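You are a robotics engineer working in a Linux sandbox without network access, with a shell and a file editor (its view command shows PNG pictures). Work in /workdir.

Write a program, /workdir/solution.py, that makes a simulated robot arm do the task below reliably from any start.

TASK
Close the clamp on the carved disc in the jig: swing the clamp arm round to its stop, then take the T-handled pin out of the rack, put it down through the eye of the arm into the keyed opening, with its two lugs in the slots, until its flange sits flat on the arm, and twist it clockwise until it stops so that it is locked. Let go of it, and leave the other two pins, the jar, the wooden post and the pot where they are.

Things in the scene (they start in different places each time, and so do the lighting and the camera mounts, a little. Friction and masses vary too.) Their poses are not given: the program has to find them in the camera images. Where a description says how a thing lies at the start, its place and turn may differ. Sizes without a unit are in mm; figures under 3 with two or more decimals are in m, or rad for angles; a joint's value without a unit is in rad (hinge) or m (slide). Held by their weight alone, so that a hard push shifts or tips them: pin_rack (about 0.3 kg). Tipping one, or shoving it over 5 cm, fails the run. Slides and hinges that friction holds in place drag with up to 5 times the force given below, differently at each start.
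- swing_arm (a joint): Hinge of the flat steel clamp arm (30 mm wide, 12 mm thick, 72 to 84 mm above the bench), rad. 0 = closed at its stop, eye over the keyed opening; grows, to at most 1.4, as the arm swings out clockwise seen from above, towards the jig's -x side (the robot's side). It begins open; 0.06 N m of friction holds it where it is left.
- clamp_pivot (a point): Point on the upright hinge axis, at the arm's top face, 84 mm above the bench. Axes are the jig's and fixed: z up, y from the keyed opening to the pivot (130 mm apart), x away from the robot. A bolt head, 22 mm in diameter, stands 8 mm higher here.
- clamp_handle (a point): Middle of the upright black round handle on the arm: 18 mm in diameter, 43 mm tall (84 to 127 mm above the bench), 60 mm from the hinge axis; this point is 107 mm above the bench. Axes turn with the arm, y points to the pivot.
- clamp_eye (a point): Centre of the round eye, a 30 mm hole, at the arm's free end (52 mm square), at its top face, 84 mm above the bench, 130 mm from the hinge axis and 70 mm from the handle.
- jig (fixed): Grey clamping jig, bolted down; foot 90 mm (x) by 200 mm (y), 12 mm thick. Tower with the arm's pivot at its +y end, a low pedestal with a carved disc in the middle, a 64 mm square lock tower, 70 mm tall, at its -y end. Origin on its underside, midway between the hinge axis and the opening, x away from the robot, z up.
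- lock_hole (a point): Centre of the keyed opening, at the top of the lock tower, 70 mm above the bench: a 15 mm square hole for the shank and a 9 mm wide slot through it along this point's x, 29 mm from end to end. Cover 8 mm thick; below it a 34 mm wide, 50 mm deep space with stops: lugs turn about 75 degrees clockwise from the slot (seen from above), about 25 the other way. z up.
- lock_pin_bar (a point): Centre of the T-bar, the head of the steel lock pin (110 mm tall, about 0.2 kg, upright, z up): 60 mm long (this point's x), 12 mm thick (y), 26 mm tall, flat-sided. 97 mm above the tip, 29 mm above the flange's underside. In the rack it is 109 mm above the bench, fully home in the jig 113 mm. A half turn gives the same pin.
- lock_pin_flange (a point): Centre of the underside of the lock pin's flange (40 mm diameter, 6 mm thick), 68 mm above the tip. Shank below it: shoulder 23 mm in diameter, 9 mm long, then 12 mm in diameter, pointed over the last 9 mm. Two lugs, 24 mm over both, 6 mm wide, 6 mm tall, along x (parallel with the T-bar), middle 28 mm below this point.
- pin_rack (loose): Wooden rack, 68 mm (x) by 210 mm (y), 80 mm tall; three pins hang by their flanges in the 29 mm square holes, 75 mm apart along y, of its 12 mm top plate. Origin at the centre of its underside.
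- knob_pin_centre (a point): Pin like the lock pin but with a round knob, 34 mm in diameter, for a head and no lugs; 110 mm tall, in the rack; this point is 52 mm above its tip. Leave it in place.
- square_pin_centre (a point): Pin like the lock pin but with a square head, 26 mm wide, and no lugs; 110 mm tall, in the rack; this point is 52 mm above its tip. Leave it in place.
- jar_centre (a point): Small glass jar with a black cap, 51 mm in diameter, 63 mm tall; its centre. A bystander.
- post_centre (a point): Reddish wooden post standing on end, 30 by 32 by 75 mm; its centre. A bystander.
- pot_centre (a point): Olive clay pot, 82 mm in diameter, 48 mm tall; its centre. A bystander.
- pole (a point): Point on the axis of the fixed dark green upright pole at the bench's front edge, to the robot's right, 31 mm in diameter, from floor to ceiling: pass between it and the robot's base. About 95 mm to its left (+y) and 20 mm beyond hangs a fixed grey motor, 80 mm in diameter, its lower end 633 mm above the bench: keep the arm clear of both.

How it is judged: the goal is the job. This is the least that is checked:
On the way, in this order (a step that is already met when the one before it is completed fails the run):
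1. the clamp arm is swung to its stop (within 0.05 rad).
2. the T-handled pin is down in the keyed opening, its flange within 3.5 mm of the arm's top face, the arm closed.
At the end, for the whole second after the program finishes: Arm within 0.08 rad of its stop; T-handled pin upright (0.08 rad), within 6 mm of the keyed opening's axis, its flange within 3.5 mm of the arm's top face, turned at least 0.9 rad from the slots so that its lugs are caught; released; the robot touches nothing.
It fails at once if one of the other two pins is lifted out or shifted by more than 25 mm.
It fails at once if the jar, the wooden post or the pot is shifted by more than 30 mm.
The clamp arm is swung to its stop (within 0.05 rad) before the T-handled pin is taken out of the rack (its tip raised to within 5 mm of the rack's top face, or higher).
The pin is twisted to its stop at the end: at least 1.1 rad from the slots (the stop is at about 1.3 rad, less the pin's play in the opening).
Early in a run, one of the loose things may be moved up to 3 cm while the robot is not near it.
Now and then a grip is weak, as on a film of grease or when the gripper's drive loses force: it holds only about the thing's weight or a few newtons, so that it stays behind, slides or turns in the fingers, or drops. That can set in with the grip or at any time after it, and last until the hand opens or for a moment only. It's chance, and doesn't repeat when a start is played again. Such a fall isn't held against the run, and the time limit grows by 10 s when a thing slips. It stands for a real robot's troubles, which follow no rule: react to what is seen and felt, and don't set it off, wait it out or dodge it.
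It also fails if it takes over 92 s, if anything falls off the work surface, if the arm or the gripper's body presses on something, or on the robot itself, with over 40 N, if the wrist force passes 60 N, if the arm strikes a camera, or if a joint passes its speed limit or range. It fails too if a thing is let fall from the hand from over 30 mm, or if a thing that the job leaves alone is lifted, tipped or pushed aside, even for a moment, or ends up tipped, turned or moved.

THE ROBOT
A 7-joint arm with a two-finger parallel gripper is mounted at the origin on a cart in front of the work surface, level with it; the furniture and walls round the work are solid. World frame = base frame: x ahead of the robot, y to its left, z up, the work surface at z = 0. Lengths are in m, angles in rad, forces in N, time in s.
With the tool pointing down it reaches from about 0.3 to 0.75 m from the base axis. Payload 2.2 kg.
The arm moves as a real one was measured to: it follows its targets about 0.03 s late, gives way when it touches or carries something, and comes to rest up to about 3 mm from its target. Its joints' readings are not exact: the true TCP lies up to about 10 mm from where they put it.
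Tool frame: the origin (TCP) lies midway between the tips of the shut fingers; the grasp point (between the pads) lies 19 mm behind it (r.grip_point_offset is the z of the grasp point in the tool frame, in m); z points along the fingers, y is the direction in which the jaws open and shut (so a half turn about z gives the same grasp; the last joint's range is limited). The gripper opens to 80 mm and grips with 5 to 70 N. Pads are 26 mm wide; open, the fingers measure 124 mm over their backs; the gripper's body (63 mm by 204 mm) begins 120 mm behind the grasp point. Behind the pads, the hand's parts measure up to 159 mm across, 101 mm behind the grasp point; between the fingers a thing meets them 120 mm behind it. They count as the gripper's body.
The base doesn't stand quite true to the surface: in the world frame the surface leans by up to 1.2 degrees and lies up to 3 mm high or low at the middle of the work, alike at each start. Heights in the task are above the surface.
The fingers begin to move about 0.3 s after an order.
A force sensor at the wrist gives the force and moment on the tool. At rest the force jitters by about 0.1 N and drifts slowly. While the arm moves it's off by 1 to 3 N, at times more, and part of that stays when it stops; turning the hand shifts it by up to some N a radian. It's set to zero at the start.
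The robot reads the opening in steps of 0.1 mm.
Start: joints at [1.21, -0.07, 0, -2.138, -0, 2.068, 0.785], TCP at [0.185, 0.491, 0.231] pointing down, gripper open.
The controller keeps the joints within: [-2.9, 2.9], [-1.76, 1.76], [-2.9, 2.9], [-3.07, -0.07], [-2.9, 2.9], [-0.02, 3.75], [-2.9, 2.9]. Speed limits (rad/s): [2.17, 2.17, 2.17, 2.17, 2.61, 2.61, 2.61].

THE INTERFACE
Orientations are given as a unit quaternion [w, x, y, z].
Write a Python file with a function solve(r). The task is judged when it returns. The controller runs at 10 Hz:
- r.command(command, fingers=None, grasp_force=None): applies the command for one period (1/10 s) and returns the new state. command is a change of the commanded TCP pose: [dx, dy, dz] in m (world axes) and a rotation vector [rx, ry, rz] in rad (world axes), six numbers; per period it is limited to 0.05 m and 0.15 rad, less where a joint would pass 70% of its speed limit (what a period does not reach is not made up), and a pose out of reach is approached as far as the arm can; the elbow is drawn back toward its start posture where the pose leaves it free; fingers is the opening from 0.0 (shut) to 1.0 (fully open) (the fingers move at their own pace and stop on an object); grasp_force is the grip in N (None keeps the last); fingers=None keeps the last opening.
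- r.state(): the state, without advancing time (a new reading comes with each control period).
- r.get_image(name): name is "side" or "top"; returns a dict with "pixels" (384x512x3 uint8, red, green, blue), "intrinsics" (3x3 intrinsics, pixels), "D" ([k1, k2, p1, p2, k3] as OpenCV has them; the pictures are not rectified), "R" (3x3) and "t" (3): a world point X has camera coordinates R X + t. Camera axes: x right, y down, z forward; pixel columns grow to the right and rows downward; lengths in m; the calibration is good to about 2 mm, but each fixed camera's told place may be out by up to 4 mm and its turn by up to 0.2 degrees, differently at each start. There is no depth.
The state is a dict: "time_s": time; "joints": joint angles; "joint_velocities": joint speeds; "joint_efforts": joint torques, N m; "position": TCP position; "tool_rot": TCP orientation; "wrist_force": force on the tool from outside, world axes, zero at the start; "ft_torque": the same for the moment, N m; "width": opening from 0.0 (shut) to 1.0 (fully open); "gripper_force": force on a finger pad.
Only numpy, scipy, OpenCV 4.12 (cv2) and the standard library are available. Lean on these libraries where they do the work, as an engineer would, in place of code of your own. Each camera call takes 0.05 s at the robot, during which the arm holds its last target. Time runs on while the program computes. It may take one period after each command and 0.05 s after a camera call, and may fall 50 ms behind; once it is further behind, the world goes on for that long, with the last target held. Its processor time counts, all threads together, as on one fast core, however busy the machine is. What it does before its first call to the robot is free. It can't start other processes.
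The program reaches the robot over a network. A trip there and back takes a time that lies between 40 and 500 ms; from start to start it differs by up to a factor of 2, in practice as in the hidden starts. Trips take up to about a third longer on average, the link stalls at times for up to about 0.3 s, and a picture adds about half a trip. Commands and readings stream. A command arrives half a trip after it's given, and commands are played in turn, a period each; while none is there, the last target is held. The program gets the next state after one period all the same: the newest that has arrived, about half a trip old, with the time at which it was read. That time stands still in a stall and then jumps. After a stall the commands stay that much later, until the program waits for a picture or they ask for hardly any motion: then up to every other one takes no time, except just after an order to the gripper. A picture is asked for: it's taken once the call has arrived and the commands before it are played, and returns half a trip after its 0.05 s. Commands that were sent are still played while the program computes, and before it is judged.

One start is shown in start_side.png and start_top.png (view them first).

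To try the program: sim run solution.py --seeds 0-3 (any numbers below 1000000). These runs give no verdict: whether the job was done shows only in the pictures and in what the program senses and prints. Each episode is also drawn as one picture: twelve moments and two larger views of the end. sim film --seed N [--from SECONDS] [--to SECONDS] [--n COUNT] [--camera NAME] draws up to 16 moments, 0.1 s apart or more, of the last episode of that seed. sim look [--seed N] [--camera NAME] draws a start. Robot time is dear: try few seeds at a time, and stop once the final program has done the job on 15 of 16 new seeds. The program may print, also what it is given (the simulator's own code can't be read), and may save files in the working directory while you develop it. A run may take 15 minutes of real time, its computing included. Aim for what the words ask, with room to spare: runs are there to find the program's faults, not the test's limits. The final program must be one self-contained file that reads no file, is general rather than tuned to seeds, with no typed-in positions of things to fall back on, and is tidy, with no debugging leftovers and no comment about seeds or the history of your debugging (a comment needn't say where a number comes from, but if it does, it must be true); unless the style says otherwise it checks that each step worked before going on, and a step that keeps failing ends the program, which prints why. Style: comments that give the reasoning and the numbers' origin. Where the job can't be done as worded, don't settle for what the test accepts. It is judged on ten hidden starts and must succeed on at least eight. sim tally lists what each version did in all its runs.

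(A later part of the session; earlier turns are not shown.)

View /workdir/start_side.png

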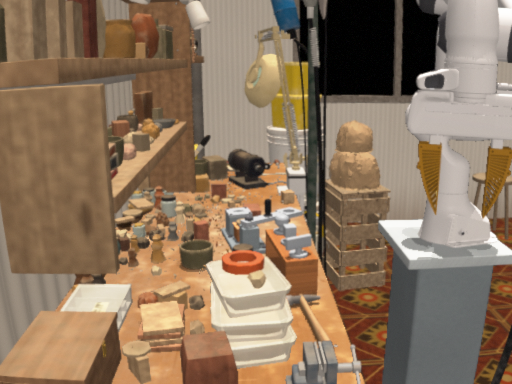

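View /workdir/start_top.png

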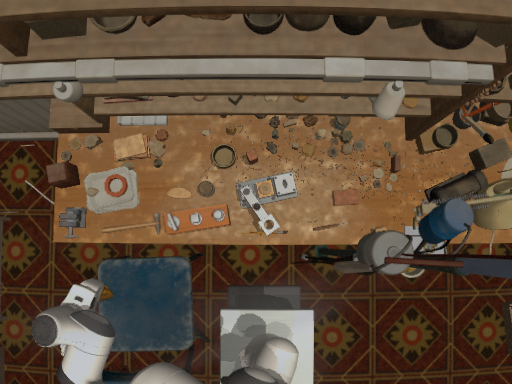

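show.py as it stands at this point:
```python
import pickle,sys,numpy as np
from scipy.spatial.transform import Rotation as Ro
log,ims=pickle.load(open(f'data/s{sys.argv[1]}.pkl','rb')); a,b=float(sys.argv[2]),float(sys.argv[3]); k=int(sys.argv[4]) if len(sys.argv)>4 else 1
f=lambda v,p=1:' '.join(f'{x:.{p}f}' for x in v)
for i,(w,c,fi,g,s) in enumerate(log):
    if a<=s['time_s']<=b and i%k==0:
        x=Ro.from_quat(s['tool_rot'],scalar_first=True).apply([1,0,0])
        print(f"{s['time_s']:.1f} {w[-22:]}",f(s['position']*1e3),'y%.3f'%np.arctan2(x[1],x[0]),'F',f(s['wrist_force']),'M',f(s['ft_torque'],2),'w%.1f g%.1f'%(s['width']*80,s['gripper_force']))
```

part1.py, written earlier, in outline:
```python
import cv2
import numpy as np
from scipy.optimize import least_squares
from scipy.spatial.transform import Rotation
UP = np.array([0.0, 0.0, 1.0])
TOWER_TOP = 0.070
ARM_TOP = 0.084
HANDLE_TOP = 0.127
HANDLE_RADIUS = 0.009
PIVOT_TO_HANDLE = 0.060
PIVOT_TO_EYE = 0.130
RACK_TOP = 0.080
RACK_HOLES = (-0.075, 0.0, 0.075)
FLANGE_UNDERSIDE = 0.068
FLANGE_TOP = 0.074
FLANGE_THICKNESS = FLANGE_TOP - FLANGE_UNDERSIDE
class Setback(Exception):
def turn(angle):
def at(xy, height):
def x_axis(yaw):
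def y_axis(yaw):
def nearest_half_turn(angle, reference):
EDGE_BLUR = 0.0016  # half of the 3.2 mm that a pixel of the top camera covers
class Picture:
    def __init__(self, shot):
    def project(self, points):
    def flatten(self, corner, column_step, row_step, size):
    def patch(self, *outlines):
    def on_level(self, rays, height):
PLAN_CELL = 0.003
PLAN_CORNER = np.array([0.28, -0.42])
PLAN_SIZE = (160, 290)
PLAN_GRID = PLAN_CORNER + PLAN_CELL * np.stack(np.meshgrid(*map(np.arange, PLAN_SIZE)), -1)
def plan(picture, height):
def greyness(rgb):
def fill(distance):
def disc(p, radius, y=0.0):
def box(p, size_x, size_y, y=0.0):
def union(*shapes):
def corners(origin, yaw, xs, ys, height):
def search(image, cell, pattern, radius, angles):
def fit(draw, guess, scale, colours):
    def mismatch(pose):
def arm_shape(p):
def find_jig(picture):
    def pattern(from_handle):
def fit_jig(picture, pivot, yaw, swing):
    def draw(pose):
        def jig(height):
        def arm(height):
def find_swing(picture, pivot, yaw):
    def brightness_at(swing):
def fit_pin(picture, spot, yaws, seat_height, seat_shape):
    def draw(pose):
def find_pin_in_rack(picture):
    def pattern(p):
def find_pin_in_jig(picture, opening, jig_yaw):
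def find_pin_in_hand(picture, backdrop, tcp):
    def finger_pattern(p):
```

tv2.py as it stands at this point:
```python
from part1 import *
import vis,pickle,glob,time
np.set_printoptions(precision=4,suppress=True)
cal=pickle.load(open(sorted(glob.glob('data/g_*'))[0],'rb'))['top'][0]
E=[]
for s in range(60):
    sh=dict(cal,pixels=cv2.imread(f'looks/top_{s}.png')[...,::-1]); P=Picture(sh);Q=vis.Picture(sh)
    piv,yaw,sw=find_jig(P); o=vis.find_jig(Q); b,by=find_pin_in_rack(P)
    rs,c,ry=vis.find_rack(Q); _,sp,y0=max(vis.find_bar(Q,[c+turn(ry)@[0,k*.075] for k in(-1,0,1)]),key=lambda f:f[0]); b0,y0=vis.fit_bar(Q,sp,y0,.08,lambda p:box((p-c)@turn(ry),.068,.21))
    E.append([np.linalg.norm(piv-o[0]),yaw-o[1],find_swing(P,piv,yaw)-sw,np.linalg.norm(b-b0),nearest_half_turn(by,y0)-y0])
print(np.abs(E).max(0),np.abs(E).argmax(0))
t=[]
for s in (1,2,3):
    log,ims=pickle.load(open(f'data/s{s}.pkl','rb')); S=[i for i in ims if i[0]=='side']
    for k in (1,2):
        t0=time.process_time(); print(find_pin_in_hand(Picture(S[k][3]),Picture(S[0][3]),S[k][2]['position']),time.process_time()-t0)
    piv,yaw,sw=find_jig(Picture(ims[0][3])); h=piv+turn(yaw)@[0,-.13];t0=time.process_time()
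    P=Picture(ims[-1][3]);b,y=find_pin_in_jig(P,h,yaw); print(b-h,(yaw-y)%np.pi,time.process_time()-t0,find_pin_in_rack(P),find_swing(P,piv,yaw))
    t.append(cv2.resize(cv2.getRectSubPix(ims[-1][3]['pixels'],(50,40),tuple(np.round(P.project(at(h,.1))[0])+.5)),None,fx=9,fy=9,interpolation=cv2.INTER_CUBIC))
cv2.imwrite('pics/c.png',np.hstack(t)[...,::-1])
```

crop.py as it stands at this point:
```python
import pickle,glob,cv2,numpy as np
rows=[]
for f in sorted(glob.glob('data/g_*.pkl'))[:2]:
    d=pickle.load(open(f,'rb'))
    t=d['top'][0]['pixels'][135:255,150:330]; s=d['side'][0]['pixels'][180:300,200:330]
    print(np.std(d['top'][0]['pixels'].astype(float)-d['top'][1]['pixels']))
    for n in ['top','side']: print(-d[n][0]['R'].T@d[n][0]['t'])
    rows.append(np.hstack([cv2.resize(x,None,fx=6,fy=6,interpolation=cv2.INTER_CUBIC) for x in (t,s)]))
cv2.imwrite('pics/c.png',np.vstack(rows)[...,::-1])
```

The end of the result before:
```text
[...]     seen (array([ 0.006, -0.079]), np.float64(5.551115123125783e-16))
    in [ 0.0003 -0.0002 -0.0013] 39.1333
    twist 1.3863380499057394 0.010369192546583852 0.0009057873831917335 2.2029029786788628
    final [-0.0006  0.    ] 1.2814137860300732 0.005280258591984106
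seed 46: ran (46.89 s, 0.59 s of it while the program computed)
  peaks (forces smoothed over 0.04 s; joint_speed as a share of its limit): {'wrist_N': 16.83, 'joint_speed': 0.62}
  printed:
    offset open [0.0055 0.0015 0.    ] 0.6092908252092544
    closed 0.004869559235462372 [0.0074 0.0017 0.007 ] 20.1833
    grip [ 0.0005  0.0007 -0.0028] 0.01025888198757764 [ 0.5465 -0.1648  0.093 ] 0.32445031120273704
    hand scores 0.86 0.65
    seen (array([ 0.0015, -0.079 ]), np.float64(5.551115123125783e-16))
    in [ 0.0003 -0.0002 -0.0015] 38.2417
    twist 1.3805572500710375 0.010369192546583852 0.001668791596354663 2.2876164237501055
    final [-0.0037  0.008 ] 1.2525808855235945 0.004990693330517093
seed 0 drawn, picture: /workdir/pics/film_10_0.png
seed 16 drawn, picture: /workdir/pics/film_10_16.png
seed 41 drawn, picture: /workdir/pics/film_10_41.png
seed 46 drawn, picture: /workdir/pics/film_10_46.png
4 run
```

```bash
cd /workdir; python3 show.py 16 36.5 40.6; python3 show.py 16 48.5 53 3; echo; python3 show.py 46 37.6 43 2; python3 show.py 46 11.5 14.5 2; sim tally | tail -3
cat > pics.py <<'E'
import pickle,cv2,sys
from part1 import *
rows=[]
for s in sys.argv[1:]:
    log,ims=pickle.load(open(f'data/s{s}.pkl','rb')); piv,yaw,_=find_jig(Picture(ims[0][3])); h=piv+turn(yaw)@[0,-.13]; t=[]
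    for n,w,st,im in ims[2:]:
        if n=='side' and 'see_' not in w: continue
        c=at(h,.1) if n=='top' else st['position']-[0,0,.03]; k=45 if n=='top' else 80
        t.append(cv2.resize(cv2.getRectSubPix(im['pixels'],(k,k),tuple(np.round(Picture(im).project(c)[0])+.5*(k%2==0))),(360,360),interpolation=cv2.INTER_CUBIC))
        cv2.putText(t[-1],f"{s} {st['time_s']:.0f}s",(5,20),0,.7,(0,255,0),2)
    rows+=t
rows+=[rows[0]*0]*(-len(rows)%5)
cv2.imwrite('pics/c.png',np.vstack([np.hstack(rows[i:i+5]) for i in range(0,len(rows),5)])[...,::-1])
E
python3 pics.py 0 16 41 46
```

View /workdir/pics/c.png

```text
36.6 mp/enter_opening/touch 502.6 -252.1 131.2 y-0.094 F -0.7 0.0 -2.3 M -0.09 0.07 -0.02 w10.1 g45.0
36.6 mp/enter_opening/touch 502.7 -252.0 129.2 y-0.094 F -0.7 0.0 -2.5 M -0.09 0.07 -0.00 w10.1 g45.0
36.8 mp/enter_opening/touch 502.6 -252.0 126.8 y-0.094 F -0.5 0.1 -2.3 M -0.08 0.06 -0.02 w10.1 g45.0
36.9 mp/enter_opening/touch 502.6 -252.0 124.6 y-0.094 F -0.7 0.2 -2.9 M -0.08 0.05 -0.02 w10.1 g45.0
37.0 mp/enter_opening/touch 502.7 -252.0 122.4 y-0.094 F -0.6 -0.1 -2.5 M -0.07 0.06 -0.02 w10.1 g45.0
37.1 mp/enter_opening/touch 502.7 -252.0 120.2 y-0.094 F -0.6 0.1 -2.4 M -0.07 0.05 -0.00 w10.1 g45.0
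37.2 mp/enter_opening/touch 502.7 -251.9 118.0 y-0.094 F -0.6 -0.1 -2.3 M -0.06 0.04 -0.01 w10.1 g45.0
37.3 mp/enter_opening/touch 502.7 -251.9 115.8 y-0.094 F -0.6 0.1 -2.5 M -0.05 0.03 -0.02 w10.1 g45.0
37.4 mp/enter_opening/touch 502.7 -251.9 113.6 y-0.094 F -0.4 -0.2 -2.6 M -0.05 0.03 -0.01 w10.1 g45.0
37.5 mp/enter_opening/touch 502.7 -251.9 111.4 y-0.094 F -0.2 0.0 -2.7 M -0.04 0.02 -0.01 w10.1 g45.0
37.6 mp/enter_opening/touch 502.7 -251.9 109.2 y-0.093 F -0.2 -0.1 -2.6 M -0.04 0.01 -0.01 w10.1 g45.0
37.7 mp/enter_opening/touch 502.7 -251.9 107.0 y-0.093 F -0.7 -0.1 -2.4 M -0.04 0.02 -0.01 w10.1 g45.0
37.7 mp/enter_opening/touch 502.7 -251.9 106.3 y-0.093 F -0.5 0.3 -2.3 M -0.04 0.02 -0.01 w10.1 g45.0
37.7 mp/enter_opening/touch 502.7 -251.9 106.3 y-0.093 F -0.5 0.3 -2.3 M -0.04 0.02 -0.01 w10.1 g45.0
38.0 mp/enter_opening/touch 502.9 -251.9 102.5 y-0.093 F -0.3 0.0 -2.4 M 0.01 0.01 -0.01 w10.1 g45.0
38.1 mp/enter_opening/touch 502.8 -251.9 102.2 y-0.093 F -0.6 0.1 -2.0 M -0.03 0.02 -0.01 w10.1 g45.0
38.2 mp/enter_opening/touch 502.7 -251.8 100.0 y-0.093 F -0.7 -0.2 -2.5 M -0.02 0.02 -0.01 w10.1 g45.0
38.3 mp/enter_opening/touch 502.6 -251.8 96.8 y-0.093 F -0.6 -0.1 -3.0 M 0.02 0.02 -0.01 w10.1 g45.0
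38.4 mp/enter_opening/touch 502.8 -251.8 94.5 y-0.093 F -0.8 0.3 -2.7 M 0.01 0.01 -0.02 w10.1 g45.0
38.5 mp/enter_opening/touch 503.0 -251.8 93.5 y-0.093 F -0.6 0.2 0.2 M 0.01 0.12 -0.02 w10.1 g45.0
38.6 mp/enter_opening/touch 503.1 -251.9 93.4 y-0.093 F -1.7 1.1 4.2 M 0.21 0.42 -0.02 w10.3 g45.0
38.7 lock_clamp/twist/move 503.0 -251.8 93.2 y-0.093 F -2.7 1.4 8.3 M 0.36 0.74 -0.02 w10.3 g45.0
38.8 lock_clamp/twist/move 503.0 -251.8 93.1 y-0.093 F -3.6 1.9 12.5 M 0.54 1.04 -0.01 w10.3 g45.0
38.9 lock_clamp/twist/move 503.0 -251.8 93.0 y-0.093 F -4.7 2.5 16.4 M 0.70 1.33 -0.01 w10.3 g45.0
39.0 lock_clamp/twist 503.1 -251.9 93.1 y-0.092 F -3.7 2.0 12.5 M 0.55 1.07 0.01 w10.3 g45.0
39.1 lock_clamp/twist 503.3 -252.0 93.5 y-0.092 F -1.7 0.8 1.9 M 0.19 0.47 -0.00 w10.3 g45.0
39.2 lock_clamp/twist 503.3 -252.2 93.7 y-0.093 F -0.7 0.4 -2.4 M -0.01 0.13 0.05 w10.1 g45.0
39.3 lock_clamp/twist 503.1 -252.5 95.3 y-0.147 F -0.5 -0.0 -3.8 M 0.02 0.01 -0.02 w10.1 g45.0
39.4 lock_clamp/twist 502.6 -252.4 99.6 y-0.206 F -0.4 -0.8 -2.4 M -0.37 0.08 0.02 w10.1 g45.0
39.5 lock_clamp/twist 501.9 -252.8 102.2 y-0.266 F 0.1 -0.1 -2.9 M -0.21 -0.19 0.14 w10.1 g45.0
39.6 lock_clamp/twist 501.9 -252.6 102.2 y-0.322 F -0.3 -0.7 -2.4 M -0.26 -0.13 0.50 w10.4 g45.4
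39.7 lock_clamp/twist/move 502.0 -252.4 102.1 y-0.377 F -0.4 -0.0 -1.5 M -0.07 -0.01 0.81 w10.7 g46.1
39.8 lock_clamp/twist/move 502.0 -252.3 102.1 y-0.434 F -0.3 0.4 -1.3 M 0.10 0.03 1.07 w11.1 g47.2
39.9 lock_clamp/twist/move 502.1 -252.1 102.1 y-0.491 F -0.1 -0.1 -1.8 M 0.06 -0.10 1.15 w11.6 g48.5
40.0 withdraw_and_look/open 503.0 -251.0 102.1 y-0.469 F 1.3 -0.4 -3.6 M -0.29 -0.61 0.09 w10.4 g45.1
40.1 withdraw_and_look/open 502.9 -251.2 102.1 y-0.381 F 1.4 -0.9 -3.4 M -0.33 -0.47 -0.09 w10.1 g45.0
40.2 withdraw_and_look/open 502.6 -251.7 102.1 y-0.331 F 1.6 -0.6 -3.3 M -0.19 -0.66 -0.14 w10.1 g45.0
40.3 withdraw_and_look/open 502.6 -251.9 102.1 y-0.323 F 1.5 -0.3 -3.1 M -0.17 -0.62 -0.10 w10.1 g45.0
40.4 withdraw_and_look/open 502.6 -251.9 102.1 y-0.323 F 1.2 -0.7 -2.9 M -0.23 -0.58 -0.09 w10.1 g45.0
40.5 withdraw_and_look/open 502.6 -251.9 102.1 y-0.323 F 1.1 -0.6 -3.0 M -0.20 -0.58 -0.10 w10.5 g36.0
40.6 withdraw_and_look/open 502.7 -251.8 102.1 y-0.323 F -0.4 0.2 0.2 M 0.07 0.00 -0.02 w17.1 g0.0
48.8 _in_jig/grip_bar/touch 502.1 -251.4 106.2 y-0.322 F -0.3 0.0 0.3 M 0.06 0.02 -0.02 w34.0 g0.0
49.1 _in_jig/grip_bar/touch 502.2 -251.4 102.6 y-0.322 F -0.3 0.2 0.5 M 0.07 0.03 -0.02 w34.0 g0.0
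49.4 p_in_jig/grip_bar/move 502.2 -251.5 100.3 y-0.322 F -1.0 0.6 3.1 M 0.14 0.20 -0.01 w34.0 g1.4
49.7 p_in_jig/grip_bar/grip 503.2 -252.0 101.9 y-0.322 F -0.4 0.3 0.3 M 0.06 0.01 -0.01 w34.0 g0.0
50.0 p_in_jig/grip_bar/grip 503.0 -251.8 102.3 y-0.322 F -0.4 0.4 0.1 M 0.08 0.02 -0.01 w31.2 g0.0
50.3 p_in_jig/grip_bar/grip 502.9 -251.9 102.3 y-0.322 F -0.6 0.3 -0.1 M 0.03 0.00 -0.04 w10.1 g45.0
50.6 lock_clamp/push_home 502.9 -251.9 102.3 y-0.322 F -0.5 0.3 0.0 M 0.03 0.00 -0.04 w10.1 g45.0
50.9 lock_clamp/push_home 502.8 -251.9 102.2 y-0.322 F -0.5 0.2 1.9 M 0.03 0.02 -0.04 w10.1 g45.0
51.2 lock_clamp/push_home 502.8 -251.9 102.1 y-0.322 F -0.9 0.3 4.9 M 0.08 0.12 -0.03 w10.1 g45.0
51.5 lock_clamp/push_home 502.8 -251.9 102.1 y-0.323 F -0.8 0.4 5.1 M 0.09 0.13 -0.03 w10.1 g45.0
51.8 lock_clamp/push_home 502.8 -251.9 102.1 y-0.323 F -0.9 0.4 5.1 M 0.10 0.15 -0.03 w10.1 g45.0
52.1 lock_clamp/push_home 502.8 -251.9 102.2 y-0.323 F -0.9 0.6 4.5 M 0.12 0.18 -0.03 w10.1 g45.0
52.4 lock_clamp/push_home 502.9 -251.9 102.2 y-0.323 F -1.0 0.6 4.2 M 0.12 0.19 -0.03 w10.1 g45.0
52.7 lock_clamp/push_home 502.9 -251.9 102.2 y-0.323 F -1.0 0.5 4.1 M 0.12 0.19 -0.02 w10.1 g45.0
53.0 withdraw_and_look/open 502.9 -251.9 102.2 y-0.323 F -0.9 0.4 2.0 M 0.11 0.17 -0.02 w10.1 g45.0

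37.6 mp/enter_opening/touch 669.0 145.6 105.5 y0.075 F 0.6 -0.1 -2.7 M 0.07 -0.22 0.00 w10.3 g45.0
37.8 mp/enter_opening/touch 669.0 145.6 101.9 y0.075 F 0.4 -0.6 -2.2 M 0.09 -0.24 -0.01 w10.3 g45.0
38.0 mp/enter_opening/touch 668.9 145.6 97.9 y0.075 F 0.0 -0.3 0.0 M 0.04 0.04 0.00 w10.3 g45.0
38.2 mp/enter_opening/touch 669.0 145.5 97.5 y0.075 F -1.3 -0.9 6.9 M -0.03 0.43 0.02 w10.3 g45.0
38.4 lock_clamp/twist/move 669.2 145.5 97.3 y0.075 F -2.1 -1.0 12.1 M -0.08 0.71 0.02 w10.3 g45.0
38.6 lock_clamp/twist 669.7 145.8 98.0 y0.075 F 0.1 -0.3 -1.1 M 0.04 -0.00 -0.00 w10.3 g45.0
38.8 lock_clamp/twist 669.5 145.4 99.8 y0.007 F 0.5 -0.2 -2.8 M 0.04 -0.03 -0.00 w10.3 g45.0
39.0 lock_clamp/twist 669.2 146.0 100.8 y-0.117 F 0.2 0.1 -2.3 M -0.01 -0.06 0.01 w10.3 g45.0
39.2 lock_clamp/twist 669.3 145.3 100.9 y-0.232 F -0.4 -0.5 -2.6 M -0.01 -0.03 0.01 w10.3 g45.0
39.4 lock_clamp/twist 669.2 144.8 101.0 y-0.357 F 0.2 -0.7 -3.0 M -0.19 -0.02 0.02 w10.3 g45.0
39.6 lock_clamp/twist 669.1 144.4 101.0 y-0.472 F -0.3 -1.1 -2.8 M -0.31 -0.02 0.02 w10.3 g45.0
39.8 lock_clamp/twist 669.1 144.0 101.0 y-0.592 F 0.2 -1.5 -2.6 M -0.42 -0.04 0.03 w10.3 g45.0
40.0 lock_clamp/twist 671.7 144.0 100.8 y-0.712 F 1.0 -2.6 -2.6 M -0.69 -0.10 0.02 w10.3 g45.0
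40.2 lock_clamp/twist 669.7 143.6 100.8 y-0.834 F -0.2 -2.8 -2.7 M -0.75 0.21 -0.03 w10.3 g45.0
40.4 lock_clamp/twist 668.2 143.1 100.4 y-0.961 F -2.1 -2.4 -0.8 M -0.71 1.15 -0.01 w10.3 g45.0
40.6 lock_clamp/twist 666.4 142.5 100.7 y-1.072 F -3.5 -2.1 -0.3 M -0.52 1.45 -0.08 w10.3 g45.0
40.8 lock_clamp/twist 665.8 142.2 100.7 y-1.112 F -3.0 -1.9 -0.4 M -0.43 1.36 0.00 w10.3 g45.0
41.0 lock_clamp/twist 665.2 141.8 100.7 y-1.152 F -2.2 -1.2 -1.2 M -0.22 1.10 0.00 w10.3 g45.0
41.2 lock_clamp/twist 664.7 141.3 100.7 y-1.190 F -1.9 -1.2 -1.2 M -0.14 0.96 0.01 w10.3 g45.0
41.4 lock_clamp/twist 664.2 141.2 100.7 y-1.231 F -1.5 -0.7 -1.4 M -0.09 0.86 0.05 w10.3 g45.0
41.6 lock_clamp/twist 663.8 140.9 100.7 y-1.270 F -1.0 -1.0 -1.6 M -0.09 0.78 0.17 w10.3 g45.0
41.8 lock_clamp/twist 663.6 140.8 100.7 y-1.306 F -1.1 -1.0 -1.4 M -0.15 0.75 0.34 w10.4 g45.1
42.0 withdraw_and_look/open 663.4 140.5 100.7 y-1.337 F -0.7 -0.8 -1.8 M -0.09 0.75 0.41 w10.5 g45.4
42.2 withdraw_and_look/open 663.5 140.6 100.7 y-1.305 F -0.5 -0.5 -1.6 M -0.03 0.58 0.29 w10.4 g45.1
42.4 withdraw_and_look/open 663.6 140.6 100.7 y-1.304 F 0.1 -0.3 -1.6 M 0.05 0.32 0.09 w12.1 g4.6
42.6 withdraw_and_look/open 665.1 141.3 102.2 y-1.307 F -0.0 -0.5 -0.1 M 0.12 0.21 0.00 w29.2 g0.0
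42.8 withdraw_and_look/move 665.0 141.2 102.0 y-1.307 F 0.0 -0.4 -0.3 M 0.11 0.20 0.00 w34.0 g0.0
11.7 mp/swing_to_stop/touch 679.2 217.8 98.5 y1.646 F -3.3 0.9 2.1 M 0.28 1.31 0.03 w60.0 g2.0
11.9 mp/swing_to_stop/touch 682.5 217.6 99.0 y1.647 F -3.2 0.1 3.6 M 0.01 1.32 0.02 w60.0 g2.5
12.1 mp/swing_to_stop/touch 684.7 217.6 99.5 y1.646 F -6.2 -0.3 5.2 M -0.09 2.02 -0.00 w60.0 g3.9
12.3 mp/swing_to_stop/touch 685.0 217.7 99.8 y1.645 F -10.1 -0.8 8.1 M -0.25 3.09 -0.05 w60.1 g6.2
12.5 easure_closed_arm/move 685.1 217.7 100.1 y1.645 F -11.7 -1.2 10.1 M -0.38 3.36 -0.09 w60.1 g7.7
12.7 easure_closed_arm/move 681.4 216.2 99.1 y1.643 F 1.3 -0.0 2.0 M 0.08 -0.03 0.02 w60.0 g1.3
12.9 easure_closed_arm/move 665.0 214.3 98.5 y1.645 F 0.0 -0.2 -0.2 M -0.05 0.37 -0.00 w60.0 g0.0
13.1 easure_closed_arm/move 663.2 215.5 98.6 y1.630 F -0.2 0.4 -0.3 M -0.02 0.27 0.03 w60.0 g0.0
13.3 easure_closed_arm/move 663.9 214.9 98.2 y1.526 F 0.2 -0.2 0.2 M -0.04 0.20 0.04 w58.4 g0.0
13.5 easure_closed_arm/move 664.2 216.0 97.5 y1.344 F -0.6 0.5 -0.8 M 0.01 0.24 0.05 w41.8 g0.0
13.7 easure_closed_arm/move 662.0 214.8 97.8 y1.103 F -1.1 -1.4 -0.2 M -0.03 0.29 0.03 w40.0 g0.0
13.9 easure_closed_arm/move 661.4 214.7 97.6 y0.841 F -0.3 0.2 0.4 M 0.03 0.13 0.03 w40.0 g0.0
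14.1 easure_closed_arm/move 665.6 214.5 97.9 y0.574 F 1.6 0.0 0.3 M 0.02 -0.23 0.00 w40.0 g0.0
14.3 easure_closed_arm/move 663.3 216.6 97.6 y0.342 F -0.4 0.1 0.0 M 0.09 0.04 -0.00 w40.0 g0.0
14.5 easure_closed_arm/move 663.9 215.3 98.1 y0.173 F 0.1 -0.2 -0.2 M 0.03 0.00 -0.02 w40.0 g0.0
version 3, dev.py: 3 runs, on seeds 1-3; peak wrist force 12 N, highest fall 0 mm, largest shift of a thing to be left alone 1 mm
version 4, dev.py: 4 runs, on seeds 0,16,41,46; peak wrist force 17 N, highest fall 0 mm, largest shift of a thing to be left alone 2 mm
The program as it stands hasn't run.
```

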